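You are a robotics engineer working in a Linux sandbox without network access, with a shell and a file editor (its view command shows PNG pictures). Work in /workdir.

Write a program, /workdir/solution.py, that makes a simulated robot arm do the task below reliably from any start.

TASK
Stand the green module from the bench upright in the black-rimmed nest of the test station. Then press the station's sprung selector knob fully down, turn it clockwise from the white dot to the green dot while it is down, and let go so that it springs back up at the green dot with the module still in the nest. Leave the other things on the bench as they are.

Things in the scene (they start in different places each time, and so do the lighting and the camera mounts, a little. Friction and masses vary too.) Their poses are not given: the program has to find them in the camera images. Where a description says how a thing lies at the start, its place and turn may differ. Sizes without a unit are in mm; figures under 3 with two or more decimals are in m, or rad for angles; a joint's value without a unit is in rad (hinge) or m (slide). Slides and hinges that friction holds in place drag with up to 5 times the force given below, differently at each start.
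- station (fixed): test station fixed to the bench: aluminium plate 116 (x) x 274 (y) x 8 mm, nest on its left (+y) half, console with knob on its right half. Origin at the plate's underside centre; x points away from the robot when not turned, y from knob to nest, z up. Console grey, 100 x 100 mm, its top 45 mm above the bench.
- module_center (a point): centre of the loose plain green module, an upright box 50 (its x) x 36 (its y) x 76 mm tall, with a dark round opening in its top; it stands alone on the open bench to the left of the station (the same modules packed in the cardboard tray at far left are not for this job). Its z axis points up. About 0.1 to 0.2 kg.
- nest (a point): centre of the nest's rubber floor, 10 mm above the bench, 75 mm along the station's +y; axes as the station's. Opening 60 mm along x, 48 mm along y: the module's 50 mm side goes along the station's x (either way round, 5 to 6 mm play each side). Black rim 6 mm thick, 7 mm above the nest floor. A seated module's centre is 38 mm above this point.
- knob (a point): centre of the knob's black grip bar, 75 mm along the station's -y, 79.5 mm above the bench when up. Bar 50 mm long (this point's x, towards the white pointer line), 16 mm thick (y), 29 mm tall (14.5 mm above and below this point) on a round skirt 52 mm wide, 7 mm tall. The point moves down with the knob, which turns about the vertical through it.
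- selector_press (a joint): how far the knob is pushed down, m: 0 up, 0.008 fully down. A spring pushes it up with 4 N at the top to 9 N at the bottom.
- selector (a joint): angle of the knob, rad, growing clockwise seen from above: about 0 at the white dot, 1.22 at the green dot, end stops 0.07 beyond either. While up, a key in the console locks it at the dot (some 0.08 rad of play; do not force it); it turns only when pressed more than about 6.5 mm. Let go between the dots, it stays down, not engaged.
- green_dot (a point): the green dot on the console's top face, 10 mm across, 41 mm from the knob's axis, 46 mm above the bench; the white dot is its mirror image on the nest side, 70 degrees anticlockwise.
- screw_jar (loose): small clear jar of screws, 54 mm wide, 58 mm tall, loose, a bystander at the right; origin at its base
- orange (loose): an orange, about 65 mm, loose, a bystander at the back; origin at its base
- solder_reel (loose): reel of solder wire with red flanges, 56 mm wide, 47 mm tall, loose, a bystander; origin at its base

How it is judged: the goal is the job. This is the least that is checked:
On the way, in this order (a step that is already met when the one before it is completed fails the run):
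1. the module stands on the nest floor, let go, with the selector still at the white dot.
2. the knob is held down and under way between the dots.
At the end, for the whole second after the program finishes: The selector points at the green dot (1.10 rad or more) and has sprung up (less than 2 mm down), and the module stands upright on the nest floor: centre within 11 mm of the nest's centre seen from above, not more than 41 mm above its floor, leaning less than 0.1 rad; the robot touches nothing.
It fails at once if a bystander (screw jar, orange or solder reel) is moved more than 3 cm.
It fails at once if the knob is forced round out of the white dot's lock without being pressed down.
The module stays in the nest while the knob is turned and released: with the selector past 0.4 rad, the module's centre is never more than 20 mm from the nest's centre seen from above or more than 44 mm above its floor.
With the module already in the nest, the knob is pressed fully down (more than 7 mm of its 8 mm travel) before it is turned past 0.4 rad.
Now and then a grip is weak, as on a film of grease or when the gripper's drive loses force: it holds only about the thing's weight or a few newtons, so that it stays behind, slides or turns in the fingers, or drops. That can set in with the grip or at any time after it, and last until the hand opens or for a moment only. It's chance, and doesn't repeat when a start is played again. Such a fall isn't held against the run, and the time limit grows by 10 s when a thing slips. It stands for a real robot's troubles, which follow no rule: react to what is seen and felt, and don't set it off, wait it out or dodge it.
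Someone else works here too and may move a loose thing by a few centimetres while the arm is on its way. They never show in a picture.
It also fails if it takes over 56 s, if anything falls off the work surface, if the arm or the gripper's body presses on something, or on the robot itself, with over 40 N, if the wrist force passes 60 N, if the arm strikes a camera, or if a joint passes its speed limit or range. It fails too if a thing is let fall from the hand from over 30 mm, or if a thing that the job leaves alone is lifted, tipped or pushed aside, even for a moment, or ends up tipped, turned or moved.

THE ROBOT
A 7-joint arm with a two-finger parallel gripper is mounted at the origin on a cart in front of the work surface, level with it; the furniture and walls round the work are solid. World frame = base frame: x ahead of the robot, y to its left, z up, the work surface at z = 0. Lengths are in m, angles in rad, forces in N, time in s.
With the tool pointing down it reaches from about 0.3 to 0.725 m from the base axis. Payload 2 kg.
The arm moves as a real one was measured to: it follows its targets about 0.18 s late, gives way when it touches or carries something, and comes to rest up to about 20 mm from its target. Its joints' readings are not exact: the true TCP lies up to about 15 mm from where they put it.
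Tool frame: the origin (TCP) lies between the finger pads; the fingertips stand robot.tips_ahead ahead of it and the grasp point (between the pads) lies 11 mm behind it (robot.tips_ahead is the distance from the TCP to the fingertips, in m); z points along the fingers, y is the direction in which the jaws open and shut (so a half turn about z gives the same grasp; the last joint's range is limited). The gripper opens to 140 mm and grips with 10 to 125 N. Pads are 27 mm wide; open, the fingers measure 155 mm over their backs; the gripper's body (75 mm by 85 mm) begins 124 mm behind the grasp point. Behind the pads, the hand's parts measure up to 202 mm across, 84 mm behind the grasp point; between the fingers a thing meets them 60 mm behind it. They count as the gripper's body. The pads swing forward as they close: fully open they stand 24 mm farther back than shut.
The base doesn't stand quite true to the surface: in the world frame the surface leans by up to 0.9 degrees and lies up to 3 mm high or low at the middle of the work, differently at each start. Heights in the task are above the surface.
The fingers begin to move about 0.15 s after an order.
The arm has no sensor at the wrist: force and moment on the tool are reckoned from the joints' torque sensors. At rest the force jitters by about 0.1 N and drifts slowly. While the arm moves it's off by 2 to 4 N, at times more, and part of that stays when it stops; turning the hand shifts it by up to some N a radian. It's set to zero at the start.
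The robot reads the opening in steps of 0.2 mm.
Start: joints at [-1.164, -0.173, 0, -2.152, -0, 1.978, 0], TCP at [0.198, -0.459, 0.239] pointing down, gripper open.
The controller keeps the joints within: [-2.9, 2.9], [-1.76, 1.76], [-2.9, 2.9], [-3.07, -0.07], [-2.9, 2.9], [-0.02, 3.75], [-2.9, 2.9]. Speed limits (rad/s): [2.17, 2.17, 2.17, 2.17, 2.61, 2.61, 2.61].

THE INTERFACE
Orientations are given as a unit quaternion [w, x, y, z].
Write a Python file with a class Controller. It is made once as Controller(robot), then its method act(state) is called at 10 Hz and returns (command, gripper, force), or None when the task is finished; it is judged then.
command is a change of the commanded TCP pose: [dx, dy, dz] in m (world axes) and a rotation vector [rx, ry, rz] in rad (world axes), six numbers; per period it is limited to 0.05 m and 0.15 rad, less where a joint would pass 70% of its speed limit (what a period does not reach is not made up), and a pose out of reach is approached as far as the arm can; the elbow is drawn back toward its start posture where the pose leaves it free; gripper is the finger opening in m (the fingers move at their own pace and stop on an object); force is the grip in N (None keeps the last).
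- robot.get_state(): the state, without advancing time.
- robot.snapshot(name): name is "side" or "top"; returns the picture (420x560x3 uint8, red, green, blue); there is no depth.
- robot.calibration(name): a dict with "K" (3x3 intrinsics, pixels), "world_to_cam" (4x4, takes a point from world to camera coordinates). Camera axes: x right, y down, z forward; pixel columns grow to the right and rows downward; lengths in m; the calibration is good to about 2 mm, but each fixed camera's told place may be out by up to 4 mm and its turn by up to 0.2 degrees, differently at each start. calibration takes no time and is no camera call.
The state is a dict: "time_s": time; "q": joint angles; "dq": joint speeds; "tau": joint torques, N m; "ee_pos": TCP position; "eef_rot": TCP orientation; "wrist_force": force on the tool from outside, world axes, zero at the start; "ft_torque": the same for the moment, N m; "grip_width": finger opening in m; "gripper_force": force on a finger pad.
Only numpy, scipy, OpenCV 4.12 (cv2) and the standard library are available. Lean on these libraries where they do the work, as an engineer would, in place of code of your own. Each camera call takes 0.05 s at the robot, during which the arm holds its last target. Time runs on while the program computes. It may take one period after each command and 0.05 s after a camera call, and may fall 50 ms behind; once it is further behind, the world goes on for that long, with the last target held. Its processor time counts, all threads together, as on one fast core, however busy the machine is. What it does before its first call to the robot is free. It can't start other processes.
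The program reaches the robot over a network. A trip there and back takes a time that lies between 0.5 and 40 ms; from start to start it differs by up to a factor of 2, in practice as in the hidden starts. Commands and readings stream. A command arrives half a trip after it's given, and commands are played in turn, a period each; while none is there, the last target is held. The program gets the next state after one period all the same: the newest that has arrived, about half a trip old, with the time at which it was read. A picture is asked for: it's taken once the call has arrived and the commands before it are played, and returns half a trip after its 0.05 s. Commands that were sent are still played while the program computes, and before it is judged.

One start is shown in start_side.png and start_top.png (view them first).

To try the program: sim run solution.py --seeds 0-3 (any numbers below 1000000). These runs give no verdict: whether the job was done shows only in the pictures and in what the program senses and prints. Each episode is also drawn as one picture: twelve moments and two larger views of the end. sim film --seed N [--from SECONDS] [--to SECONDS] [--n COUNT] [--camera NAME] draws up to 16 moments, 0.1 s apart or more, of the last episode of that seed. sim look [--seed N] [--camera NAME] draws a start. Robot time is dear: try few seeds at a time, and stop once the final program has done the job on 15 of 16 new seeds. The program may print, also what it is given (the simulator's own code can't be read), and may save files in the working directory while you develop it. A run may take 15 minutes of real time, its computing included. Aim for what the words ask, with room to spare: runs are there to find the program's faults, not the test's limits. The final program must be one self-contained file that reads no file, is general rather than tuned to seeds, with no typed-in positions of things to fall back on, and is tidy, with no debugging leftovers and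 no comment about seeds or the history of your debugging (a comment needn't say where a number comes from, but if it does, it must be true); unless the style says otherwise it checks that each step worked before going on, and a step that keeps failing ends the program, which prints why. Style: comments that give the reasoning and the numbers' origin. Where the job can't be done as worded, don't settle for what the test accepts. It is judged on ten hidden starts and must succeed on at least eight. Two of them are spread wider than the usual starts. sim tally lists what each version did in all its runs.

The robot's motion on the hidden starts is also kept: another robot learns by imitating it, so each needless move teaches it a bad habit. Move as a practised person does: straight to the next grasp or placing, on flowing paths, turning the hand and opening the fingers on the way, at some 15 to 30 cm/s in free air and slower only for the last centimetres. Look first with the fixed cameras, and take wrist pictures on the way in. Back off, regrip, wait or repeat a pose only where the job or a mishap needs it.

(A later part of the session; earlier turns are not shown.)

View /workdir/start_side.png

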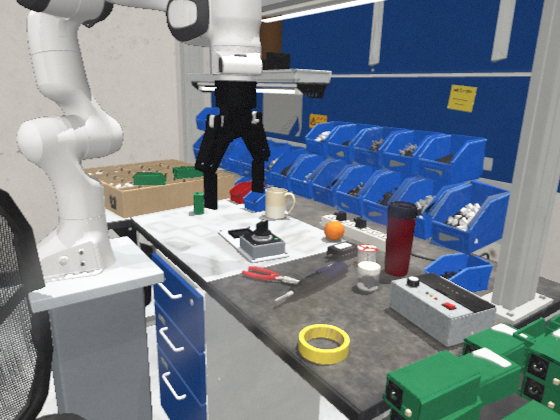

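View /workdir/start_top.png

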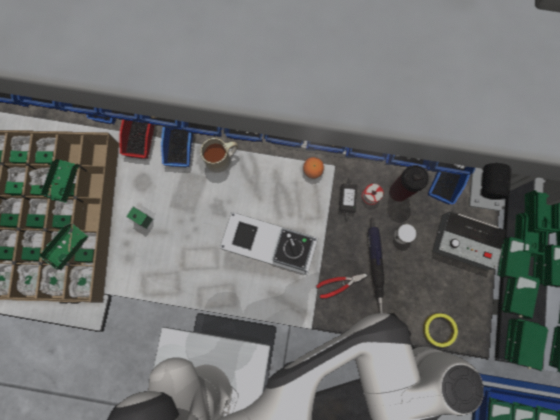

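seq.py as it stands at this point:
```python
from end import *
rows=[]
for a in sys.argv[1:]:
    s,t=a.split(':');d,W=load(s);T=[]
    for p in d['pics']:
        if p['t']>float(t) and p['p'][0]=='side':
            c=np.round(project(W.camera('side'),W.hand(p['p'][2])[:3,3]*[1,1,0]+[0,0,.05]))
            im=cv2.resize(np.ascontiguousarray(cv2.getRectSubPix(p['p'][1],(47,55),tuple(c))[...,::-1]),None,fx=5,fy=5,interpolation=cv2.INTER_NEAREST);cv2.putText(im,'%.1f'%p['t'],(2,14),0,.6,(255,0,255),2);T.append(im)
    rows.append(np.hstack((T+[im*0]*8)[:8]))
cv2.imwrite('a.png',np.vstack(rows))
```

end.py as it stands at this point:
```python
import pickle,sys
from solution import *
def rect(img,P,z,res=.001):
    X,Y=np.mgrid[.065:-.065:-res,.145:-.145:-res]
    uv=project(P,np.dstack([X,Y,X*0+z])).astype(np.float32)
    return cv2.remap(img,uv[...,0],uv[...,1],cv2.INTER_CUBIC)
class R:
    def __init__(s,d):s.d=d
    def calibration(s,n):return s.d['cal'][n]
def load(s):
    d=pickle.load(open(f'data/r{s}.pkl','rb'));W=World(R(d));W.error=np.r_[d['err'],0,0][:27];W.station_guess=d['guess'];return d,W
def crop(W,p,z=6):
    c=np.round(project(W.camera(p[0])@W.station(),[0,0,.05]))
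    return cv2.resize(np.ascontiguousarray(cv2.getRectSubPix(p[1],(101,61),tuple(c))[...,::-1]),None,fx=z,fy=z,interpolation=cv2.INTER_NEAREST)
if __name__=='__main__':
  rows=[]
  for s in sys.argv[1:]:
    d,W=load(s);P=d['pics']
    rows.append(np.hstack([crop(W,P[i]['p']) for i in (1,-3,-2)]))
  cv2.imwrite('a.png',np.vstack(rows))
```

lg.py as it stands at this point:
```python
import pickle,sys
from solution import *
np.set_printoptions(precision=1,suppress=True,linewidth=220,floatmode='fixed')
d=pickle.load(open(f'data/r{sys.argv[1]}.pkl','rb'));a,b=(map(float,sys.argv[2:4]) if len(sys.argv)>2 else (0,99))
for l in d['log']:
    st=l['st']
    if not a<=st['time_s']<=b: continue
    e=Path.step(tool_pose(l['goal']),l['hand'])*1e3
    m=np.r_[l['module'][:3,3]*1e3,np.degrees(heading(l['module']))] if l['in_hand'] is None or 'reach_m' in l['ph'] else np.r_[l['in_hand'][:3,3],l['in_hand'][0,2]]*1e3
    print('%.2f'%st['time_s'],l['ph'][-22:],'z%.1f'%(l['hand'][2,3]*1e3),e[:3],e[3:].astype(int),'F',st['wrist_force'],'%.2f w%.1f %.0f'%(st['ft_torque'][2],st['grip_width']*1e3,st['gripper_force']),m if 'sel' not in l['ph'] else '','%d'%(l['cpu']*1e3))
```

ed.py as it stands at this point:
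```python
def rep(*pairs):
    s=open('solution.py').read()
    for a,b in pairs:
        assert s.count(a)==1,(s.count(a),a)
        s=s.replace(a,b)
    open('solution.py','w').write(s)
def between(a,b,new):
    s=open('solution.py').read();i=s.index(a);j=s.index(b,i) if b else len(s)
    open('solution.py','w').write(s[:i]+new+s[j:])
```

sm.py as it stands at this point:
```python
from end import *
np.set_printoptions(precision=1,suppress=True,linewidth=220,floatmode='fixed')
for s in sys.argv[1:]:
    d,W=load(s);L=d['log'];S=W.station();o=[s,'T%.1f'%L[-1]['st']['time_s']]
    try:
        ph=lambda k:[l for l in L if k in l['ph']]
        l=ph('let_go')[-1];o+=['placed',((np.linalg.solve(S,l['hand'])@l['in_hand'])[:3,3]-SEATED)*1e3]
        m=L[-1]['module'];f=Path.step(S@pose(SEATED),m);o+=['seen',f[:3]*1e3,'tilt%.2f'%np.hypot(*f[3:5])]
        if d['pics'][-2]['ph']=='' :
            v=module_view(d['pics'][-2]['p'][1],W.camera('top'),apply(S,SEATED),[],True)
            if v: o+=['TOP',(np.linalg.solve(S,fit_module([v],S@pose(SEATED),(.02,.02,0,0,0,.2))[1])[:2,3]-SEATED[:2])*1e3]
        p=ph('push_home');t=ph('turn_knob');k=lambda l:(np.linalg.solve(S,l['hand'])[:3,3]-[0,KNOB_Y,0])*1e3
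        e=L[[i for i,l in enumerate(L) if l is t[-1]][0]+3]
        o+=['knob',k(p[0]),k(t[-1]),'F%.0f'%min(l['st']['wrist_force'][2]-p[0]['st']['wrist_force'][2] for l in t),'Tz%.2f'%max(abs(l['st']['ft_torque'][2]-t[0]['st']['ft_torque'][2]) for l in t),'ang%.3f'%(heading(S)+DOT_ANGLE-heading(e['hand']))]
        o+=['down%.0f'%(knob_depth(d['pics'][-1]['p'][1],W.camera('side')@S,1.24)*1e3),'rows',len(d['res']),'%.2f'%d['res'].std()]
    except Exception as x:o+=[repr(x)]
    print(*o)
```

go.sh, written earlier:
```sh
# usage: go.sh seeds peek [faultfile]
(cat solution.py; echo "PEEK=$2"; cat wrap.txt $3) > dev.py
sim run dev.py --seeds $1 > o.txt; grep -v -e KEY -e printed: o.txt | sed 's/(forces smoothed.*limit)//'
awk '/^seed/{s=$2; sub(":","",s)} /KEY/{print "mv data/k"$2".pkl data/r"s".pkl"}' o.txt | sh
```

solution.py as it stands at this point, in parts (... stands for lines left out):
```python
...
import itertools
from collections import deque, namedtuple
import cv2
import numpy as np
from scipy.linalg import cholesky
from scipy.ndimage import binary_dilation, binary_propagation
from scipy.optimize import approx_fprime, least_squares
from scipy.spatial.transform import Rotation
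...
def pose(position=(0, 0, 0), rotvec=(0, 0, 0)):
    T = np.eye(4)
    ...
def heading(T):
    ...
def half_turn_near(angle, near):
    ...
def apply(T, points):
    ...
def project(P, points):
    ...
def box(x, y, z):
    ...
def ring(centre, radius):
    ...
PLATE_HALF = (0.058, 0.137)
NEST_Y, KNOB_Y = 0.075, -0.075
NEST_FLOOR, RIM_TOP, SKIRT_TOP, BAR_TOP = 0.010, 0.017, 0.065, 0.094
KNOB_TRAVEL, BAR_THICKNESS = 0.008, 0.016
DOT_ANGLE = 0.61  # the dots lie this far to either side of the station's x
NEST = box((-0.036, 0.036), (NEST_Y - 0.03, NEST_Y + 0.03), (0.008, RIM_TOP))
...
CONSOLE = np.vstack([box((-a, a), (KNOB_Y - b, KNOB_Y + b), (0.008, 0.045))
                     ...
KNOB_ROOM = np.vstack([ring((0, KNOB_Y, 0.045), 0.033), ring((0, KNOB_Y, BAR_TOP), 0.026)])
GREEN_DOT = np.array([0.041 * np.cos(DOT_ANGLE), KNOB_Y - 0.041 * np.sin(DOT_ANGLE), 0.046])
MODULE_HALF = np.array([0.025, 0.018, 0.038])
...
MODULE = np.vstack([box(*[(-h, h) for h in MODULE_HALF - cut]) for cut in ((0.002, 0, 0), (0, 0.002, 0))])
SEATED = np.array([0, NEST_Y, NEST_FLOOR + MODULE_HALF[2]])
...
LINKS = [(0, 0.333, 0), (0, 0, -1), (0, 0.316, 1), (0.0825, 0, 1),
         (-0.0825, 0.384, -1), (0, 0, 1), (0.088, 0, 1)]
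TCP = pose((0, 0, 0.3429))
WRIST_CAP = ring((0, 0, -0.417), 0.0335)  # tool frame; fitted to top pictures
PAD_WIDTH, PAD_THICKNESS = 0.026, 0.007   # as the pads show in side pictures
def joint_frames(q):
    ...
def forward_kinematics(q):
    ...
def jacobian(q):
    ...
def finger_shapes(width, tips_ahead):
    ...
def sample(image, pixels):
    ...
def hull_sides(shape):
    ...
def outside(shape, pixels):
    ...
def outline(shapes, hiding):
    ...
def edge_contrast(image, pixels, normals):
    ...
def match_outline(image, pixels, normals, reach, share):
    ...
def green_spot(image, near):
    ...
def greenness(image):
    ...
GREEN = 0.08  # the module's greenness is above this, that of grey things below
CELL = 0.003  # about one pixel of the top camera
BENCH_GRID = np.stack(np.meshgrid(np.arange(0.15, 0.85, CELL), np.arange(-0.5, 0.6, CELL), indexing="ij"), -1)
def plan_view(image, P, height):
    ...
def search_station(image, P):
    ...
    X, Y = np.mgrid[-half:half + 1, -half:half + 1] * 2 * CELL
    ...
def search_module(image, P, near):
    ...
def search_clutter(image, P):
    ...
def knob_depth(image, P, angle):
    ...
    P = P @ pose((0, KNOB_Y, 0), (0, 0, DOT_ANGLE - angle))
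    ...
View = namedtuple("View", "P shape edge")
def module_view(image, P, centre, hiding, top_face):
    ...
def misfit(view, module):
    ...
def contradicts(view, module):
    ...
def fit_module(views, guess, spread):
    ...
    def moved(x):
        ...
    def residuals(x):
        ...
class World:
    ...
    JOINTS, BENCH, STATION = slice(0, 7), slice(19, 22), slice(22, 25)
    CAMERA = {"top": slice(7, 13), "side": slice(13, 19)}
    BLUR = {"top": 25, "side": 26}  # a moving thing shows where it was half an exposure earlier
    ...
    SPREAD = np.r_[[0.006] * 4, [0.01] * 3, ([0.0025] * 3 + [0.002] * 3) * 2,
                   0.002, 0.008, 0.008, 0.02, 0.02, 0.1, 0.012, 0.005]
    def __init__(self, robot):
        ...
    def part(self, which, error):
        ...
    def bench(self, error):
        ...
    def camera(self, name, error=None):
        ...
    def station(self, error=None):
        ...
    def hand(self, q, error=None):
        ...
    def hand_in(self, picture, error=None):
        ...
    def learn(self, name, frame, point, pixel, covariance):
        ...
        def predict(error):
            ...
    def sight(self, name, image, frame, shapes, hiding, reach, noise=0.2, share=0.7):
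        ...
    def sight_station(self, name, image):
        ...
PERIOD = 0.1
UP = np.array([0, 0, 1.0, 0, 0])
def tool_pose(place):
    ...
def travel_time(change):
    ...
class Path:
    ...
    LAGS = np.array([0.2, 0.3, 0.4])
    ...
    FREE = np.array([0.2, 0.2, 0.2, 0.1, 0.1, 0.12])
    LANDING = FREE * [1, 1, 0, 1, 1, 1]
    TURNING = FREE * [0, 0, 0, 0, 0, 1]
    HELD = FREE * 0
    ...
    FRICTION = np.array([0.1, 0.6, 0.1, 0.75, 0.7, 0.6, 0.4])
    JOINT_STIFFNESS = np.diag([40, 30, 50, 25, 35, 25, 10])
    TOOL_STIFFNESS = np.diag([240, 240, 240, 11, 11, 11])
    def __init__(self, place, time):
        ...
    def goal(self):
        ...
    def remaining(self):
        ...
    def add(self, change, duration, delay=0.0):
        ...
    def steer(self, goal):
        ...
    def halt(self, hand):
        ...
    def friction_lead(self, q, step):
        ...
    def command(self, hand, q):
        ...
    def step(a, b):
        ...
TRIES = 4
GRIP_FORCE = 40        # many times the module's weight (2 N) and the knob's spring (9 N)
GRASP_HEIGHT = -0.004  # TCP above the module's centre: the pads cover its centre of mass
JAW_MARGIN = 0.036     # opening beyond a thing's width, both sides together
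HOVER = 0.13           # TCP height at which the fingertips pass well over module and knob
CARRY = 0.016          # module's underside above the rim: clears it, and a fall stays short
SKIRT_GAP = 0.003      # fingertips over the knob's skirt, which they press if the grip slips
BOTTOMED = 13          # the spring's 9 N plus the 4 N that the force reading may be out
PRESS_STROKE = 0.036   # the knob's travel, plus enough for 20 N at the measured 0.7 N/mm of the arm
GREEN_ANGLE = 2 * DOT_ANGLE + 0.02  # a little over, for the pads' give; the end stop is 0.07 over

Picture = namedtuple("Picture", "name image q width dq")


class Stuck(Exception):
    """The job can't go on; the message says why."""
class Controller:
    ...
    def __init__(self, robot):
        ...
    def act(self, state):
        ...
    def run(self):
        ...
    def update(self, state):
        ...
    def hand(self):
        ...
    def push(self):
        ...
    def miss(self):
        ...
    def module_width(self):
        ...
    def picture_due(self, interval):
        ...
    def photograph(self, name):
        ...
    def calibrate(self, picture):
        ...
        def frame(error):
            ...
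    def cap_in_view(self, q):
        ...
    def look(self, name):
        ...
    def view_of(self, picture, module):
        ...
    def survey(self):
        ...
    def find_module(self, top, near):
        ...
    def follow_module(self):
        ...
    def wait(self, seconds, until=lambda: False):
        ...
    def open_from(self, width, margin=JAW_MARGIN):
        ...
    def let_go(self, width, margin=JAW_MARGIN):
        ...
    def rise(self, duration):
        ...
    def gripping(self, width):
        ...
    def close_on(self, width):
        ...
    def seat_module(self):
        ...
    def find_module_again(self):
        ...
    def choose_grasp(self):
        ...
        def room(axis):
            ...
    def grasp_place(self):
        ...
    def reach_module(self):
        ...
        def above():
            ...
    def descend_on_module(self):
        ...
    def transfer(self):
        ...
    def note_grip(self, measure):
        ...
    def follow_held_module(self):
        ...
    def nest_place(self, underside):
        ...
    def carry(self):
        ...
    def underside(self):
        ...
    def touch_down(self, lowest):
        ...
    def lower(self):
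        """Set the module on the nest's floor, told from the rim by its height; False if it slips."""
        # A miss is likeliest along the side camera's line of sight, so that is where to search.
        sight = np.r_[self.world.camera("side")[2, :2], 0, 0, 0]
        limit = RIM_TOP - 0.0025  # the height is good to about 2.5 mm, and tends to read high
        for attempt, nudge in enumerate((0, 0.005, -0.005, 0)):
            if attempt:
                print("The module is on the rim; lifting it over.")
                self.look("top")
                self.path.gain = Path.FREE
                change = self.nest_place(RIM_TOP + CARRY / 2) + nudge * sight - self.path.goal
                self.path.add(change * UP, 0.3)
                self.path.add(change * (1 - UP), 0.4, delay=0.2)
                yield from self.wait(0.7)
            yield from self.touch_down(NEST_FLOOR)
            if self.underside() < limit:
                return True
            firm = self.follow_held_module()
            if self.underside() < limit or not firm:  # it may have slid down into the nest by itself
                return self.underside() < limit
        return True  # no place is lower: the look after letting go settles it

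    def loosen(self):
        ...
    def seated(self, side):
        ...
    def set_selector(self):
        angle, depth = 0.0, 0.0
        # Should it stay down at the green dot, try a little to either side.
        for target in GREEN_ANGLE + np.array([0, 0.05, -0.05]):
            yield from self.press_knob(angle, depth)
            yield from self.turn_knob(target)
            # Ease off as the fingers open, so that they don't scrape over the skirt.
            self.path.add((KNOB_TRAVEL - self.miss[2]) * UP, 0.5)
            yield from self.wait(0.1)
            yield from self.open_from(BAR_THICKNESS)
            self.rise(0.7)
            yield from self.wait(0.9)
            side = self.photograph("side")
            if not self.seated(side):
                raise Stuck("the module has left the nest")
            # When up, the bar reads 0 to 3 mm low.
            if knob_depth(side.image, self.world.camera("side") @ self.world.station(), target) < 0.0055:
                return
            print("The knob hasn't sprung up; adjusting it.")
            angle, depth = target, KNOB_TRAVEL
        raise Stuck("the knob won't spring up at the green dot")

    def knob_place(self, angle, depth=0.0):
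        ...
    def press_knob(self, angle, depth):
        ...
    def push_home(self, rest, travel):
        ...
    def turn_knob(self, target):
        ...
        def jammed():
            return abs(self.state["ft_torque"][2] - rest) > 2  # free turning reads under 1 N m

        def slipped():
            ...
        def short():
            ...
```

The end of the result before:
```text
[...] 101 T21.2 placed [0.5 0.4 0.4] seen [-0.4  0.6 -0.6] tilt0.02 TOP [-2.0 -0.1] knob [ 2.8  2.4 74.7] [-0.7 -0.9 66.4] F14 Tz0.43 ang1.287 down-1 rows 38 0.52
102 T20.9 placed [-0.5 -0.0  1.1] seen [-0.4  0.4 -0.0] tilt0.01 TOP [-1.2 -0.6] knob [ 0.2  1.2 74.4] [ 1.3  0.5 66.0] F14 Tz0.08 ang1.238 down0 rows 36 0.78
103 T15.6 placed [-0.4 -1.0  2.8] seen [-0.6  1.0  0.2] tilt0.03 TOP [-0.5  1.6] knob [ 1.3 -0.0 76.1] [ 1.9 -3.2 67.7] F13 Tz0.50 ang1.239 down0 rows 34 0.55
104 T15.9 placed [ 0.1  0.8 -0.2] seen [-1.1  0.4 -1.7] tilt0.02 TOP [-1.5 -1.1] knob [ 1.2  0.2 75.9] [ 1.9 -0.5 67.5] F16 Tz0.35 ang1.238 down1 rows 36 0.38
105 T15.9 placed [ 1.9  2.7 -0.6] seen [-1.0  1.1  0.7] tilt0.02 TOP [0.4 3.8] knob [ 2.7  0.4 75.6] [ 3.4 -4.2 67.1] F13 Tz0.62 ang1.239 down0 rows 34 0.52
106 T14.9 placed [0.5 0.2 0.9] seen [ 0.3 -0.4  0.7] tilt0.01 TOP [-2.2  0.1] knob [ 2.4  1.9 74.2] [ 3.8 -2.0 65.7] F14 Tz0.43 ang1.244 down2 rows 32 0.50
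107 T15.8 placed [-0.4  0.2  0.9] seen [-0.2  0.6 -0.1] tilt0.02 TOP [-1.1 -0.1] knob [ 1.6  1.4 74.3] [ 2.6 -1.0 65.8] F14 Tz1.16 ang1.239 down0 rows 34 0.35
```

```bash
cd /workdir; python3 seq.py 102:5.5; python3 - <<'E'
from end import *
np.set_printoptions(precision=0,suppress=True,linewidth=220)
d,W=load(101);P=W.camera('side')@W.station();T=[]
for p in d['pics']:
    if p['t']>13.5 and p['p'][0]=='side':
        Q=P@pose((0, KNOB_Y, 0), (0, 0, DOT_ANGLE - 1.24));x,z=np.meshgrid(np.linspace(-0.02, -.003, 7), np.arange(0.016, -0.0061, -0.001))
        print(p['t'],round(knob_depth(p['p'][1],P,1.24)*1e3,1),sample(np.float32(p['p'][1].max(2)),project(Q,np.dstack([x,0*x+.008,BAR_TOP-z]))).mean(1));T.append(crop(W,p['p']))
a=cv2.imread('a.png');b=np.hstack(T[:3]);cv2.imwrite('a.png',np.vstack([a[:,:b.shape[1]],b]))
E
python3 lg.py 101 14 16.3 | cut -c1-110;python3 lg.py 107 12.5 15 | cut -c1-110
```

View /workdir/a.png

```text
16.8667 8.5 [ 23.  23.  23.  23.  30.  38.  46.  64.  84. 105. 123. 140. 157. 163. 163. 163. 163. 163. 163. 163. 163. 164. 164.]
17.4333 8.5 [ 23.  24.  25.  26.  32.  39.  47.  64.  84. 105. 122. 140. 157. 163. 164. 165. 163. 159. 154. 142. 120.  98.  82.]
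21.2 -1.0 [ 23.  23.  23.  23.  24.  25.  25.  26.  26.  26.  29.  34.  38.  53.  72.  91. 111. 132. 154. 164. 164. 163. 163.]
22.5333 -1.0 [ 29.  29.  29.  29.  29.  29.  28.  31.  33.  36.  43.  52.  60.  72.  86. 100. 117. 136. 156. 165. 165. 165. 165.]
14.00 elector/turn_knob/wait z66.2 [ 2.5  2.6 26.2] [   2  -12 1235] F [-5.3 -0.3 19.0] -0.32 w14.4 46  0
14.10 elector/turn_knob/wait z66.2 [ 2.5  2.6 26.2] [   2  -12 1217] F [-5.3 -0.6 18.1] -0.23 w14.4 46  0
14.20 elector/turn_knob/wait z66.3 [ 2.5  2.5 26.3] [   1  -12 1178] F [-4.6 -0.8 16.4] -0.27 w14.4 46  1
14.30 elector/turn_knob/wait z66.3 [ 2.7  2.4 26.3] [   0  -10 1119] F [-4.2 -1.2 14.8] -0.20 w14.4 46  0
14.40 elector/turn_knob/wait z66.3 [ 2.9  2.3 26.3] [  -1   -9 1041] F [-3.6 -3.7 14.4] -0.56 w14.4 46  0
14.50 elector/turn_knob/wait z66.3 [ 3.2  2.1 26.3] [ -2  -7 945] F [-5.4 -4.1 14.3] -0.54 w14.4 46  1
14.60 elector/turn_knob/wait z66.3 [ 3.6  1.5 26.3] [ -3  -7 836] F [-5.9 -1.3 15.7] -0.12 w14.4 46  0
14.70 elector/turn_knob/wait z66.3 [ 3.9  1.0 26.3] [ -3  -5 719] F [-7.1 -3.2 14.2] -0.61 w14.4 46  0
14.80 elector/turn_knob/wait z66.3 [ 4.2  0.4 26.3] [ -2  -1 598] F [-7.9 -2.7 15.5] -0.70 w14.4 46  0
14.90 elector/turn_knob/wait z66.3 [ 4.3 -0.2 26.3] [ -1   1 477] F [-5.5 -2.3 15.7] -0.46 w14.4 46  0
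15.00 elector/turn_knob/wait z66.3 [ 4.4 -0.8 26.3] [ -1   5 363] F [-6.0 -1.6 15.0] -0.40 w14.4 46  0
15.10 elector/turn_knob/wait z66.3 [ 4.4 -1.3 26.3] [ -1   7 260] F [-6.0 -2.0 16.2] -0.48 w14.4 46  0
15.20 elector/turn_knob/wait z66.3 [ 4.3 -1.8 26.3] [ -1   9 171] F [-6.0 -1.4 15.1] -0.51 w14.4 46  0
15.30 elector/turn_knob/wait z66.3 [ 4.2 -2.2 26.3] [ -2  10 100] F [-6.9 -0.1 14.9] -0.42 w14.4 46  0
15.40 elector/turn_knob/wait z66.3 [ 4.1 -2.5 26.3] [-2 11 50] F [-7.9 -0.6 14.2] -0.71 w14.4 46  0
15.50 elector/turn_knob/wait z66.3 [ 4.1 -2.5 26.3] [-2 12 22] F [-7.5  0.1 14.5] -0.44 w14.4 46  0
15.60 set_selector/wait z66.3 [ 4.1 -2.6 -8.0] [-2 12 10] F [-7.7 -0.3 14.6] -0.47 w14.4 46  0
15.70 elector/open_from/wait z66.3 [ 4.1 -2.6 -8.0] [-2 12  4] F [-8.0 -0.6 14.5] -0.51 w14.4 46  0
15.80 elector/open_from/wait z66.3 [ 4.1 -2.6 -7.9] [-2 12  1] F [-7.8 -0.5 12.5] -0.46 w14.4 46  0
15.90 set_selector/wait z66.5 [  3.3  -2.7 -63.5] [-1 15 -1] F [-7.6 -3.9  8.5] -0.62 w20.1 4  1
16.00 set_selector/wait z67.5 [ -0.1  -5.0 -62.5] [ 0 25 -7] F [-2.7 -0.7  0.7] -0.50 w45.0 0  0
16.10 set_selector/wait z69.2 [  0.4  -4.2 -60.8] [ 2 28 -7] F [-2.1 -0.6 -0.0] -0.42 w52.0 0  0
16.20 set_selector/wait z72.6 [  2.1  -1.2 -57.4] [ 3 30 -6] F [-1.8 -0.4 -0.2] -0.46 w52.0 0  0
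16.30 set_selector/wait z79.4 [  3.8   1.1 -50.6] [ 5 31 -5] F [-2.0 -0.9  0.1] -0.55 w52.0 0  0
12.55 r/press_knob/push_home z67.5 [ 1.2  1.6 27.5] [ 5 -7  0] F [1.9 4.4 9.0] 0.70 w14.4 44  0
12.65 r/press_knob/push_home z65.8 [ 1.5  1.4 25.8] [ 4 -8  0] F [-2.7  6.4 21.0] 0.58 w14.4 46  0
12.75 elector/turn_knob/wait z65.8 [ 1.5  1.4 25.8] [  -1  -11 1239] F [-2.3  6.0 20.2] 0.61 w14.4 46  0
12.85 elector/turn_knob/wait z65.7 [ 1.5  1.4 25.7] [   0  -11 1239] F [-2.1  5.9 21.2] 0.67 w14.4 46  0
12.95 elector/turn_knob/wait z65.7 [ 1.5  1.4 25.7] [   0  -11 1238] F [-2.6  5.5 21.3] 0.66 w14.4 46  0
13.05 elector/turn_knob/wait z65.7 [ 1.5  1.5 25.7] [   0  -11 1220] F [-2.9  5.3 21.6] 0.55 w14.4 46  0
13.15 elector/turn_knob/wait z65.7 [ 1.5  1.4 25.7] [   0  -10 1181] F [-2.7  5.5 20.9] 0.29 w14.4 46  0
13.25 elector/turn_knob/wait z65.7 [ 1.5  1.4 25.7] [  -2   -8 1121] F [-1.4  6.2 19.4] 0.39 w14.4 46  0
13.35 elector/turn_knob/wait z65.7 [ 1.6  1.4 25.7] [  -3   -6 1042] F [-0.6  4.8 18.6] 0.36 w14.4 45  1
13.45 elector/turn_knob/wait z65.8 [ 1.7  1.4 25.8] [ -4  -4 946] F [ 0.6  3.8 16.1] 0.40 w14.4 45  0
13.55 elector/turn_knob/wait z65.8 [ 2.1  1.2 25.8] [ -5  -3 837] F [-2.2  4.2 17.8] 0.09 w14.4 45  0
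13.65 elector/turn_knob/wait z65.8 [ 2.2  1.0 25.8] [ -5  -1 719] F [-1.4  2.4 16.6] 0.30 w14.4 45  0
13.75 elector/turn_knob/wait z65.8 [ 2.4  0.7 25.8] [ -2   2 598] F [-1.1  2.7 16.3] 0.25 w14.4 45  0
13.85 elector/turn_knob/wait z65.8 [ 2.5  0.4 25.8] [ -1   6 477] F [-0.7  3.1 16.2] 0.17 w14.4 45  0
13.95 elector/turn_knob/wait z65.8 [ 2.6  0.1 25.8] [  0   9 363] F [ 0.1  3.0 14.8] 0.24 w14.4 45  0
14.05 elector/turn_knob/wait z65.8 [ 2.7 -0.1 25.8] [  0  12 259] F [-0.1  3.1 14.9] 0.09 w14.4 45  1
14.15 elector/turn_knob/wait z65.8 [ 2.7 -0.3 25.8] [  0  14 170] F [-1.6  4.2 14.8] -0.40 w14.4 45  0
14.25 elector/turn_knob/wait z65.8 [ 2.7 -0.5 25.8] [ 0 16 99] F [-2.5  4.1 15.1] -0.55 w14.4 45  1
14.35 elector/turn_knob/wait z65.8 [ 2.7 -0.6 25.8] [ 0 17 50] F [-2.7  3.9 15.6] -0.49 w14.4 45  0
14.45 elector/turn_knob/wait z65.8 [ 2.8 -0.6 25.8] [ 0 17 22] F [-3.3  3.3 15.3] -0.49 w14.4 45  0
14.55 set_selector/wait z65.8 [ 2.8 -0.6 -8.0] [ 0 17  9] F [-3.1  4.0 15.2] -0.68 w14.4 45  0
14.65 elector/open_from/wait z65.8 [ 2.8 -0.6 -8.0] [ 0 17  3] F [-2.6  3.6 15.0] -0.61 w14.4 45  1
14.75 elector/open_from/wait z65.9 [ 2.8 -0.6 -7.9] [ 0 17  0] F [-2.2  4.0 12.9] -0.66 w14.4 45  0
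14.85 set_selector/wait z66.0 [  2.2  -0.4 -64.0] [ 1 19 -1] F [2.0 3.3 6.7] -0.84 w20.1 3  0
14.95 set_selector/wait z68.4 [  3.8  -1.1 -61.6] [ 1 19 -5] F [1.2 3.3 6.1] -0.82 w45.0 3  0
```

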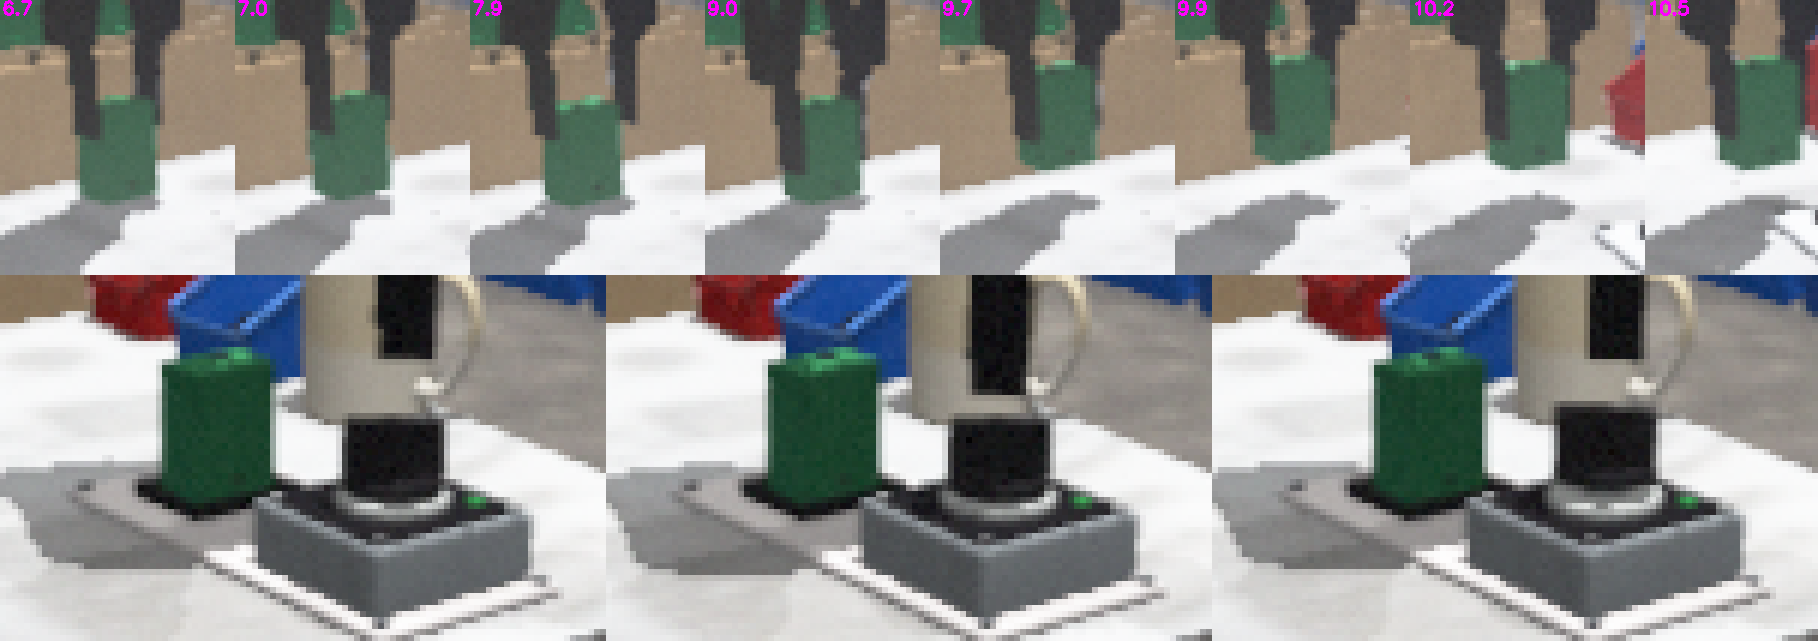

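```bash
cd /workdir; python3 - <<'E'
from ed import *
rep(('2 * DOT_ANGLE + 0.02 ','2 * DOT_ANGLE + 0.04 '),('[0, 0.05, -0.05]','[0, 0.04, -0.05]'),
('''            # Ease off as the fingers open, so that they don't scrape over the skirt.
            self.path.add((KNOB_TRAVEL - self.miss[2]) * UP, 0.5)
            yield from self.wait(0.1)
''','''            # Ease off first, so that the spring starts the key into its slot. Fingers that
            # open under load scrape over the skirt and could turn the knob back.
            self.path.add((KNOB_TRAVEL - self.miss[2]) * UP, 0.4)
            yield from self.wait(0.2)
'''),
('# When up, the bar reads 0 to 3 mm low.','# In pictures the bar reads up to 3 mm low when it is up, and some 8 mm when down.'),
('> 2  # free turning reads under 1 N m','> 2.5  # free turning reads up to about 1 N m'),
("# the height is good to about 2.5 mm, and tends to read high","# the height is good to about 3 mm, and tends to read high"))
E
sh go.sh 101 12; python3 sm.py 101; python3 lg.py 101 | tail -16 | head -9 | cut -c1-110; awk 'length>118' solution.py; sed -n '1,/^TRIES/p' solution.py
```

```text
seed 101: ran (20.01 s, 0.22 s of it while the program computed)
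  peaks : {'wrist_N': 19.01, 'joint_speed': 0.52}
    Done: the module is in the nest and the selector is up at the green dot.
seed 101 drawn, picture: /workdir/pics/film_52_101.png
1 run
101 T17.4 placed [ 1.8  0.6 -4.3] seen [-0.6  0.7 -0.5] tilt0.03 TOP [-1.8  0.7] knob [ 2.7  2.4 74.7] [ 3.7 -2.7 66.2] F14 Tz0.41 ang1.258 down-1 rows 36 0.53
15.80 elector/turn_knob/wait z66.2 [ 3.9 -2.4 26.2] [-2 12 60] F [-7.7  0.8 14.7] -0.38 w14.4 46  1
15.90 elector/turn_knob/wait z66.2 [ 3.9 -2.5 26.2] [-2 13 27] F [-8.2  0.2 15.0] -0.54 w14.4 46  0
16.00 set_selector/wait z66.2 [ 3.9 -2.5 -8.0] [-2 13 12] F [-7.7 -0.2 14.7] -0.49 w14.4 46  0
16.10 set_selector/wait z66.2 [ 3.9 -2.5 -8.0] [-2 13  5] F [-7.7 -0.4 14.7] -0.43 w14.4 46  0
16.20 elector/open_from/wait z66.3 [ 3.9 -2.5 -7.9] [-2 13  1] F [-6.8 -0.8 11.2] -0.41 w14.4 45  0
16.30 elector/open_from/wait z67.1 [ 3.8 -2.5 -7.1] [-2 15  0] F [-6.2 -1.8  8.2] -0.44 w14.4 45  0
16.40 set_selector/wait z70.6 [  3.0  -2.6 -59.4] [ 0 22 -2] F [-4.5 -3.2  4.1] -0.48 w20.1 3  0
16.50 set_selector/wait z75.5 [  2.2  -3.4 -54.5] [ 3 27 -6] F [-2.5 -0.3 -0.1] -0.49 w45.0 0  0
16.60 set_selector/wait z77.5 [  3.5  -1.9 -52.5] [ 3 26 -6] F [-1.7 -0.2 -0.2] -0.40 w52.0 0  0
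"""Stand the green module in the station's nest, then press and turn the selector.

The nest leaves 5 mm of play, while the arm's readings are out by up to 15 mm and
each camera by up to 8 mm. So arm and cameras are calibrated against each other on
the way to the module: the side camera watches the fingers, the top camera the dark
cap on the wrist, and both see the station. One least-squares fit over all these
sightings (World) puts hand and station in one frame, whose z is the height above
the bench.

Units are m, rad, N and s. Sizes come from the task's description unless a comment
says otherwise.
"""
import itertools
from collections import deque, namedtuple

import cv2
import numpy as np
from scipy.linalg import cholesky
from scipy.ndimage import binary_dilation, binary_propagation
from scipy.optimize import approx_fprime, least_squares
from scipy.spatial.transform import Rotation

cv2.setNumThreads(1)  # all threads' time counts, and the pictures are small


# ---------------------------------------------------------------- geometry

def pose(position=(0, 0, 0), rotvec=(0, 0, 0)):
    T = np.eye(4)
    T[:3, :3] = cv2.Rodrigues(np.array(rotvec, float))[0]
    T[:3, 3] = position
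    return T


def heading(T):
    return np.arctan2(T[1, 0], T[0, 0])


def half_turn_near(angle, near):
    """The angle, give or take half turns, that is closest to `near`."""
    return near + (angle - near + np.pi / 2) % np.pi - np.pi / 2


def apply(T, points):
    return np.asarray(points) @ T[:3, :3].T + T[:3, 3]


def project(P, points):
    p = apply(P, points)
    return p[..., :2] / p[..., 2:]


def box(x, y, z):
    return np.array(list(itertools.product(x, y, z)), float)


def ring(centre, radius):
    a = np.linspace(0, 2 * np.pi, 40, endpoint=False)
    return centre + radius * np.c_[np.cos(a), np.sin(a), 0 * a]


# The station, as convex shapes in its own frame.
PLATE_HALF = (0.058, 0.137)
NEST_Y, KNOB_Y = 0.075, -0.075
NEST_FLOOR, RIM_TOP, SKIRT_TOP, BAR_TOP = 0.010, 0.017, 0.065, 0.094
KNOB_TRAVEL, BAR_THICKNESS = 0.008, 0.016
DOT_ANGLE = 0.61  # the dots lie this far to either side of the station's x
NEST = box((-0.036, 0.036), (NEST_Y - 0.03, NEST_Y + 0.03), (0.008, RIM_TOP))
# In the pictures the console's corners are rounded and a collar lies under the skirt.
CONSOLE = np.vstack([box((-a, a), (KNOB_Y - b, KNOB_Y + b), (0.008, 0.045))
                     for a, b in ((0.05, 0.046), (0.046, 0.05))])
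KNOB_ROOM = np.vstack([ring((0, KNOB_Y, 0.045), 0.033), ring((0, KNOB_Y, BAR_TOP), 0.026)])
GREEN_DOT = np.array([0.041 * np.cos(DOT_ANGLE), KNOB_Y - 0.041 * np.sin(DOT_ANGLE), 0.046])

MODULE_HALF = np.array([0.025, 0.018, 0.038])
# Its upright edges, too, are slightly rounded.
MODULE = np.vstack([box(*[(-h, h) for h in MODULE_HALF - cut]) for cut in ((0.002, 0, 0), (0, 0.002, 0))])
SEATED = np.array([0, NEST_Y, NEST_FLOOR + MODULE_HALF[2]])

# The arm has a Franka Panda's geometry: rows of (a, d, sin alpha). With this TCP
# distance they reproduce the pose that the robot reports.
LINKS = [(0, 0.333, 0), (0, 0, -1), (0, 0.316, 1), (0.0825, 0, 1),
         (-0.0825, 0.384, -1), (0, 0, 1), (0.088, 0, 1)]
TCP = pose((0, 0, 0.3429))
WRIST_CAP = ring((0, 0, -0.417), 0.0335)  # tool frame; fitted to top pictures
PAD_WIDTH, PAD_THICKNESS = 0.026, 0.007   # as the pads show in side pictures


def joint_frames(q):
    frames = [np.eye(4)]
    for (a, d, s), ct, st in zip(LINKS, np.cos(q), np.sin(q)):
        c = 1 - abs(s)
        link = [[ct, -st, 0, a], [st * c, ct * c, -s, -s * d], [st * s, ct * s, c, c * d], [0, 0, 0, 1]]
        frames.append(frames[-1] @ link)
    return np.array(frames[1:])


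def forward_kinematics(q):
    return joint_frames(q)[-1] @ TCP


def jacobian(q):
    frames = joint_frames(q)
    axes, tcp = frames[:, :3, 2], (frames[-1] @ TCP)[:3, 3]
    return np.hstack([np.cross(axes, tcp - frames[:, :3, 3]), axes]).T


def finger_shapes(width, tips_ahead):
    """The two pads, and rough boxes round the links behind them, in the tool frame."""
    # A link of 100 mm, swinging from just inside straight, gives the stated 24 mm setback.
    tip = tips_ahead - 0.1 * (1 - np.sqrt(1 - (width / 0.2 - 0.05) ** 2))
    half = width / 2
    pads = [box((-PAD_WIDTH / 2, PAD_WIDTH / 2), (s * half, s * (half + PAD_THICKNESS)), (tip - 0.05, tip))
            for s in (-1, 1)]
    links = [box((-0.02, 0.02), (s * (half - 0.005), s * (half + 0.03)), (tip - 0.15, tip - 0.045))
             for s in (-1, 1)]
    return pads, links


# ---------------------------------------------------------------- outlines in pictures

def sample(image, pixels):
    pixels = np.asarray(pixels, np.float32)
    return cv2.remap(image, pixels[..., 0], pixels[..., 1], cv2.INTER_LINEAR, borderMode=cv2.BORDER_REPLICATE)


def hull_sides(shape):
    """Start, run and outward normal of each side of a projected shape's hull."""
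    start = shape[cv2.convexHull(shape.astype(np.float32), returnPoints=False)[:, 0]]
    along = np.vstack([start[1:], start[:1]]) - start
    return start, along, along[:, ::-1] * [1, -1] / np.hypot(*along.T)[:, None]


def outside(shape, pixels):
    """How far each pixel lies outside a projected shape (negative inside)."""
    start, _, normal = hull_sides(shape)
    return (pixels @ normal.T - (start * normal).sum(1)).max(1)


def outline(shapes, hiding):
    """Points a pixel apart, with normals, where the shapes stand against free background."""
    pixels, normals = [], []
    for shape in shapes:
        start, along, normal = hull_sides(shape)
        ends = np.r_[0, np.hypot(*along.T).cumsum()]
        at = np.interp(np.arange(0.5, ends[-1]), ends, np.arange(len(ends)))
        side = at.astype(int)
        p, n = start[side] + along[side] * (at - side)[:, None], normal[side]
        free = np.ones(len(p), bool)
        for other in [*shapes, *hiding]:
            if other is not shape:
                free &= outside(other, p + 1.5 * n) > 0.8
        pixels.append(p[free])
        normals.append(n[free])
    return np.vstack(pixels), np.vstack(normals)


def edge_contrast(image, pixels, normals):
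    """How much darker it is inside an outline than outside, as a ratio that saturates at 1."""
    level = np.log(np.maximum.reduce(cv2.split(image)) + np.float32(10))
    return np.tanh(sample(level, pixels + normals) - sample(level, pixels - normals)).mean(-1)


def match_outline(image, pixels, normals, reach, share):
    """Shift (and its covariance) that lays an outline on a dark thing, or None."""
    if len(pixels) < 12:
        return None
    shifts = np.array(list(itertools.product(range(-reach, reach + 1), repeat=2)), float)
    coarse = shifts[edge_contrast(image, pixels + shifts[:, None], normals).argmax()]
    # Refine on the steepest rise along each normal. Dark things come out about 0.3 px
    # small in these cameras, so a swell of the outline is fitted along with the shift.
    grey = cv2.cvtColor(image, cv2.COLOR_RGB2GRAY).astype(np.float32)
    depth = np.linspace(-2, 2, 17)
    rows = np.c_[normals, np.ones(len(pixels))]
    fit = guess = np.r_[coarse, -0.3]
    prior = np.diag([1e-3, 1e-3, 4.0])
    for _ in range(2):
        profile = sample(grey, (pixels + fit[:2])[:, None] + (depth + fit[2])[:, None] * normals[:, None])
        rise = np.diff(profile)
        rise = np.maximum(rise - 0.3 * rise.max(1, keepdims=True), 1e-6)
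        offset = rise @ (depth[1:] + depth[:-1]) / 2 / rise.sum(1) + rows @ fit
        clear = profile[:, -7:].max(1) - profile[:, 0] > 15
        for _ in range(4):
            weight = clear / (1 + ((offset - rows @ fit) / 0.8) ** 2)
            information = rows.T * weight @ rows + prior
            fit = np.linalg.solve(information, rows.T @ (weight * offset) + prior @ guess)
    if weight.mean() < share:  # too much of the outline is hidden or misplaced
        return None
    return fit[:2], 0.7 ** 2 * np.linalg.inv(information)[:2, :2]


def green_spot(image, near):
    """Centre of the small green spot within 4 px of a pixel, or None."""
    patch = cv2.getRectSubPix(image, (9, 9), tuple(np.round(near))) @ [-0.5, 1, -0.5]
    patch -= np.median(patch)
    if patch.max() < 20:
        return None
    m = cv2.moments(np.maximum(patch - 0.25 * patch.max(), 0))
    return np.round(near) - 4 + [m["m10"] / m["m00"], m["m01"] / m["m00"]]


def greenness(image):
    """Green's lead over red and blue as a share, so that shade matters little."""
    r, g, b = cv2.split(image.astype(np.float32))
    return np.maximum(g - np.maximum(r, b), 0) / (g + 15)


GREEN = 0.08  # the module's greenness is above this, that of grey things below
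CELL = 0.003  # about one pixel of the top camera
BENCH_GRID = np.stack(np.meshgrid(np.arange(0.15, 0.85, CELL), np.arange(-0.5, 0.6, CELL), indexing="ij"), -1)


def plan_view(image, P, height):
    """The top picture resampled over all that the arm reaches, at a given height."""
    return sample(image, project(P, np.dstack([BENCH_GRID, np.full(BENCH_GRID.shape[:2], height)])))


def search_station(image, P):
    """Rough pose of the station: two dark patches on a bright plate. None if absent."""
    grey = cv2.pyrDown(cv2.cvtColor(plan_view(image, P, 0.03), cv2.COLOR_RGB2GRAY)).astype(np.float32)
    half = 25
    X, Y = np.mgrid[-half:half + 1, -half:half + 1] * 2 * CELL
    found = []
    for yaw in np.radians(np.arange(-60, 61, 3)):
        x, y = abs(X * np.cos(yaw) + Y * np.sin(yaw)), Y * np.cos(yaw) - X * np.sin(yaw)
        plate = (x < PLATE_HALF[0]) & (abs(y) < PLATE_HALF[1])
        dark = (x < 0.036) & (abs(y - NEST_Y) < 0.03) | (x < 0.05) & (abs(y - KNOB_Y) < 0.05)
        score = cv2.matchTemplate(grey, np.float32(~dark), cv2.TM_CCOEFF_NORMED, mask=np.float32(plate))
        _, best, _, (j, i) = cv2.minMaxLoc(np.where(score <= 1, score, 0))  # flat areas give no number
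        found.append((best, yaw, *BENCH_GRID[2 * (i + half), 2 * (j + half)]))
    best, yaw, x, y = max(found)
    return pose((x, y, 0), (0, 0, yaw)) if best > 0.6 else None


def search_module(image, P, near):
    """Rough place of the module-sized green blob closest to a point. None if absent."""
    mask = np.uint8(greenness(plan_view(image, P, MODULE_HALF[2])) > GREEN)
    _, _, stats, centres = cv2.connectedComponentsWithStats(mask)
    # The top is 18 cm2 and the largest face 38 cm2; a slanting view adds some side.
    places = [BENCH_GRID[round(i), round(j)] for (j, i), area in zip(centres, stats[:, cv2.CC_STAT_AREA])
              if 10e-4 < area * CELL ** 2 < 65e-4]
    return min(places, key=lambda p: np.linalg.norm(p - near), default=None)


def search_clutter(image, P):
    """Bench points taken up by the tray, bins, mug and the like.

    Their colour tells them from shadows, but it may show only high up, as with the mug.
    So a point counts if it isn't bare mat and colour shows at some height above it.
    """
    hue, saturation, value = cv2.split(cv2.cvtColor(cv2.blur(image, (3, 3)), cv2.COLOR_RGB2HSV))
    brightness = plan_view(value, P, 0.0)
    mat = np.percentile(brightness, 80)  # the pale mat covers a good third of the reach
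    tint = np.median(plan_view(saturation, P, 0.0)[brightness >= mat])
    coloured = np.uint8((saturation > tint + 35) & ((hue < 30) | (hue > 95)))  # any hue but green
    coloured = cv2.morphologyEx(coloured, cv2.MORPH_OPEN, np.ones((3, 3)))
    layers = [plan_view(coloured, P, height) > 0 for height in (0.0, 0.05, 0.1, 0.15)]
    module = binary_dilation(greenness(plan_view(image, P, 0.0)) > GREEN, iterations=3)
    suspect = (brightness < 0.75 * mat) & np.any(layers, axis=0) & ~module
    return BENCH_GRID[binary_propagation(layers[0], mask=suspect)]  # a lone dark patch is a shadow


def knob_depth(image, P, angle):
    """How far down the knob is, from its bar's top edge; P projects from the station's frame."""
    P = P @ pose((0, KNOB_Y, 0), (0, 0, DOT_ANGLE - angle))
    # Seen from above its level, the bar's skyline is the top edge of its far face.
    # Only the tail half is used, as the white line breaks up the other.
    far = np.sign(P[2, 1]) * BAR_THICKNESS / 2
    x, depth = np.meshgrid(np.linspace(-0.02, -0.003, 7), np.arange(0.016, -0.004, -0.0005))
    points = np.dstack([x, np.full(x.shape, far), BAR_TOP - depth])
    level = sample(np.float32(np.maximum.reduce(cv2.split(image))), project(P, points)).mean(1)
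    return depth[2 + np.argmax(level[4:] - level[:-4]), 0]


# The module's green edge in one picture, with the projection from the frame it is fitted in.
View = namedtuple("View", "P shape edge")


def module_view(image, P, centre, hiding, top_face):
    """Edge of the green near a point, less the parts where known shapes cut it off."""
    half, zoom = 28, 3
    middle = np.round(project(P, centre))
    patch = cv2.getRectSubPix(image, (2 * half + 1,) * 2, tuple(middle))
    green = greenness(patch)
    is_green = green > GREEN
    if is_green.sum() < 25:
        return None
    if top_face:  # from above the sides are nearly black, and the lit top gives the sharper edge
        green *= patch[..., 1]
        shape, level = MODULE[MODULE[:, 2] > 0], 0.6 * np.percentile(green[is_green], 75)
    else:
        shape, level = MODULE, 0.45 * np.median(green[is_green])
    mask = np.uint8(cv2.resize(green, None, fx=zoom, fy=zoom) > level)
    pieces = [(c[::zoom, 0] + 0.5) / zoom - 0.5 - half
              for c in cv2.findContours(mask, cv2.RETR_EXTERNAL, cv2.CHAIN_APPROX_NONE)[0]
              if cv2.contourArea(c) > 20 * zoom ** 2]  # larger than the green dot
    pieces = [p[abs(p).max(1) < half] for p in pieces if np.hypot(*p.mean(0)) < 20]
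    if not pieces:
        return None
    # The tray's modules may show in a corner: keep the closest piece and its neighbours.
    main = min((p.mean(0) for p in pieces), key=np.linalg.norm)
    edge = middle + np.vstack([p for p in pieces if np.linalg.norm(p.mean(0) - main) < 14])
    for other in hiding:
        edge = edge[outside(project(P, other), edge) > 1.5]
    return View(P, shape, edge) if len(edge) >= 15 else None


def misfit(view, module):
    """How far the green edge lies outside the module's outline; it is found some 0.4 px inside."""
    return outside(project(view.P @ module, view.shape), view.edge) + 0.4


def contradicts(view, module):
    """Hiding only takes green away, so green outside the outline means a wrong pose."""
    return (misfit(view, module) > 1.3).mean() > 0.12


def fit_module(views, guess, spread):
    """Fit the module's pose to views; returns (cost, pose).

    spread: how far the guess may be out along and about its own axes (0 holds one fixed).
    """
    axes = np.diag(spread)[np.flatnonzero(spread)]

    def moved(x):
        return guess @ pose(*np.split(x @ axes, 2))

    def residuals(x):
        module = moved(x)
        r = np.concatenate([misfit(view, module) for view in views])
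        # An edge inside the outline may be that of something in front, so it soon stops counting.
        knee = np.where(r > 0, 2.0, 0.8)
        return np.r_[np.sign(r) * knee * np.sqrt(np.log1p((r / knee) ** 2)), x]

    fit = least_squares(residuals, np.zeros(len(axes)), ftol=1e-3, max_nfev=20)
    return fit.cost, moved(fit.x)


# ---------------------------------------------------------------- calibration

class World:
    """Joint estimate of the errors in joints, cameras, bench and station."""
    JOINTS, BENCH, STATION = slice(0, 7), slice(19, 22), slice(22, 25)
    CAMERA = {"top": slice(7, 13), "side": slice(13, 19)}
    BLUR = {"top": 25, "side": 26}  # a moving thing shows where it was half an exposure earlier
    # Standard deviations before any sighting, sized to the stated tolerances.
    SPREAD = np.r_[[0.006] * 4, [0.01] * 3, ([0.0025] * 3 + [0.002] * 3) * 2,
                   0.002, 0.008, 0.008, 0.02, 0.02, 0.1, 0.012, 0.005]

    def __init__(self, robot):
        self.calibrations = {name: robot.calibration(name) for name in self.CAMERA}
        self.station_guess = None
        self.error = np.zeros(len(self.SPREAD))
        self.rows, self.values = [], []

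    def part(self, which, error):
        return (self.error if error is None else error)[which]

    def bench(self, error):
        """The bench in the robot's frame; it leans about the middle of the arm's reach."""
        height, *lean = self.part(self.BENCH, error)
        return pose((0.5, 0, height), (*lean, 0)) @ pose((-0.5, 0, 0))

    def camera(self, name, error=None):
        told, e = self.calibrations[name], self.part(self.CAMERA[name], error)
        return told["K"] @ (pose(e[:3], e[3:]) @ told["world_to_cam"] @ self.bench(error))[:3]

    def station(self, error=None):
        x, y, yaw = self.part(self.STATION, error)
        return self.station_guess @ pose((x, y, 0), (0, 0, yaw))

    def hand(self, q, error=None):
        return np.linalg.solve(self.bench(error), forward_kinematics(q + self.part(self.JOINTS, error)))

    def hand_in(self, picture, error=None):
        return self.hand(picture.q - picture.dq * self.part(self.BLUR[picture.name], error), error)

    def learn(self, name, frame, point, pixel, covariance):
        """Take in that a point of frame(error) was seen at a pixel, and solve again."""
        def predict(error):
            return project(self.camera(name, error) @ frame(error), point)

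        # The errors are small, so each sighting is linearised just once.
        whiten = cholesky(np.linalg.inv(covariance))
        J = approx_fprime(self.error, predict, 1e-6)
        self.rows.extend(whiten @ J)
        self.values.extend(whiten @ (pixel - predict(self.error) + J @ self.error))
        A, b, weight = np.array(self.rows), np.array(self.values), 1.0
        for _ in range(5):  # reweighting keeps a false match from pulling the rest along
            self.error = np.linalg.solve(A.T * weight @ A + np.diag(self.SPREAD ** -2), A.T @ (weight * b))
            weight = 1 / (1 + ((A @ self.error - b) / 2.5) ** 2)

    def sight(self, name, image, frame, shapes, hiding, reach, noise=0.2, share=0.7):
        """Look for dark shapes within `reach` px of where they should be; True if found."""
        P = self.camera(name) @ frame(self.error)
        edges = outline([project(P, s) for s in shapes], [project(P, s) for s in hiding])
        found = match_outline(image, *edges, reach, share)
        if found:
            middle = np.vstack(shapes).mean(0)
            self.learn(name, frame, middle, project(P, middle) + found[0], found[1] + noise ** 2 * np.eye(2))
        return bool(found)

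    def sight_station(self, name, image):
        """Returns how many of nest, console and green dot were found."""
        found = self.sight(name, image, self.station, [NEST], [CONSOLE, KNOB_ROOM], 4)
        # Shadows blur the grey console's edge, so it counts for less.
        found += self.sight(name, image, self.station, [CONSOLE], [NEST, KNOB_ROOM], 3, noise=0.5)
        dot = green_spot(image, project(self.camera(name) @ self.station(), GREEN_DOT))
        if dot is not None:
            self.learn(name, self.station, GREEN_DOT, dot, 0.25 ** 2 * np.eye(2))
        return found + (dot is not None)


# ---------------------------------------------------------------- motion

PERIOD = 0.1
UP = np.array([0, 0, 1.0, 0, 0])


def tool_pose(place):
    """Tool frame for a place (x, y, z, yaw, pitch about the jaws' axis); pitch 0 points down."""
    return pose(place[:3], (0, 0, place[3])) @ pose(rotvec=(np.pi, 0, 0)) @ pose(rotvec=(0, place[4], 0))


def travel_time(change):
    """Time for a stroke: up to 20 cm/s or 0.8 rad/s on average, so about 30 cm/s at its peak."""
    return max(np.hypot(np.linalg.norm(change[:3]) / 0.2, 0.6), abs(change[3:]).max() / 0.8)


class Path:
    """The wanted place of the hand as a sum of smooth strokes; overlapping them rounds the corners."""
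    # In logged motions a command shows in the readings between 0.2 and 0.4 s after it is given.
    LAGS = np.array([0.2, 0.3, 0.4])
    # Share of the error (x, y, z, three turns) made up per period. Friction leaves the arm
    # short of its target; with this lag, much more than 0.2 would overshoot. Directions in
    # which the hand is held by something are left alone, or force would build up.
    FREE = np.array([0.2, 0.2, 0.2, 0.1, 0.1, 0.12])
    LANDING = FREE * [1, 1, 0, 1, 1, 1]
    TURNING = FREE * [0, 0, 0, 0, 0, 1]
    HELD = FREE * 0
    # A model of how the joints' friction (N m) holds the arm back, roughly matched
    # to logged motions; it accounts for about half of the tracking error.
    FRICTION = np.array([0.1, 0.6, 0.1, 0.75, 0.7, 0.6, 0.4])
    JOINT_STIFFNESS = np.diag([40, 30, 50, 25, 35, 25, 10])
    TOOL_STIFFNESS = np.diag([240, 240, 240, 11, 11, 11])

    def __init__(self, place, time):
        self.origin, self.now = place, place
        self.time = self.end = time
        self.strokes = []
        self.sent = deque([(time, *place)], maxlen=8)
        self.owed = np.zeros(6)
        self.sliding = np.zeros(7)  # -1 to 1: which way each joint last moved
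        self.lead = np.zeros(6)
        self.gain = self.FREE

    @property
    def goal(self):
        return self.origin + sum(change for change, _, _ in self.strokes)

    @property
    def remaining(self):
        return self.end - self.time

    def add(self, change, duration, delay=0.0):
        self.strokes.append((np.asarray(change), self.time + delay, duration))
        self.end = max(self.end, self.time + delay + duration)

    def steer(self, goal):
        """Bend the path under way to a new goal."""
        change = goal - self.goal
        if np.linalg.norm(change[:3]) < 0.005 and abs(change[3:]).max() < 0.1:
            self.strokes.append((change, self.time, 0.3))  # a trim; the arrival time stands
        else:
            self.add(change, max(self.remaining, travel_time(change)))

    def halt(self, hand):
        """Stop short: drop the strokes and draw the target back to the hand that trails it."""
        self.origin, self.strokes, self.end = self.now, [], self.time
        self.add(np.r_[hand[:3, 3] - self.now[:3], 0, 0] / 2, PERIOD)  # the hand coasts the other half

    def friction_lead(self, q, step):
        """How far the target must run ahead to overcome the friction of a step."""
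        J = jacobian(q)
        turns = np.insert(np.linalg.solve(np.delete(J, 2, 1), step), 2, 0)  # the elbow keeps its posture
        self.sliding += (np.sign(turns) - self.sliding) * -np.expm1(-abs(turns) / 0.002)
        stiffness = J.T @ self.TOOL_STIFFNESS @ J + self.JOINT_STIFFNESS
        return J @ np.linalg.solve(stiffness, self.FRICTION * self.sliding)

    def command(self, hand, q):
        """The next period's command, given the hand's true pose and the joint angles."""
        times, *places = np.array(self.sent).T
        due = tool_pose([np.interp(self.time - self.LAGS, times, p).mean() for p in places])
        place = self.origin + sum(
            change * (1 - np.cos(np.pi * np.clip((self.time + PERIOD - start) / duration, 0, 1))) / 2
            for change, start, duration in self.strokes)
        step = self.step(tool_pose(self.now), tool_pose(place))
        # At speed most of the error is mere timing, and making it up would overshoot the goal.
        step += self.gain * self.step(hand, due) / (1 + np.linalg.norm(place[:3] - due[:3, 3]) / 0.04)
        lead = self.friction_lead(q, step)
        self.owed += step + lead - self.lead
        self.now, self.lead = place, lead
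        self.sent.append((self.time, *place))
        # Stay inside the robot's limits per period, and make up the rest in the next.
        excess = max(1, np.linalg.norm(self.owed[:3]) / 0.045, np.linalg.norm(self.owed[3:]) / 0.145)
        command = self.owed / excess
        self.owed -= command
        return command

    @staticmethod
    def step(a, b):
        return np.r_[b[:3, 3] - a[:3, 3], Rotation.from_matrix(b[:3, :3] @ a[:3, :3].T).as_rotvec()]


# ---------------------------------------------------------------- the job

TRIES = 4
```

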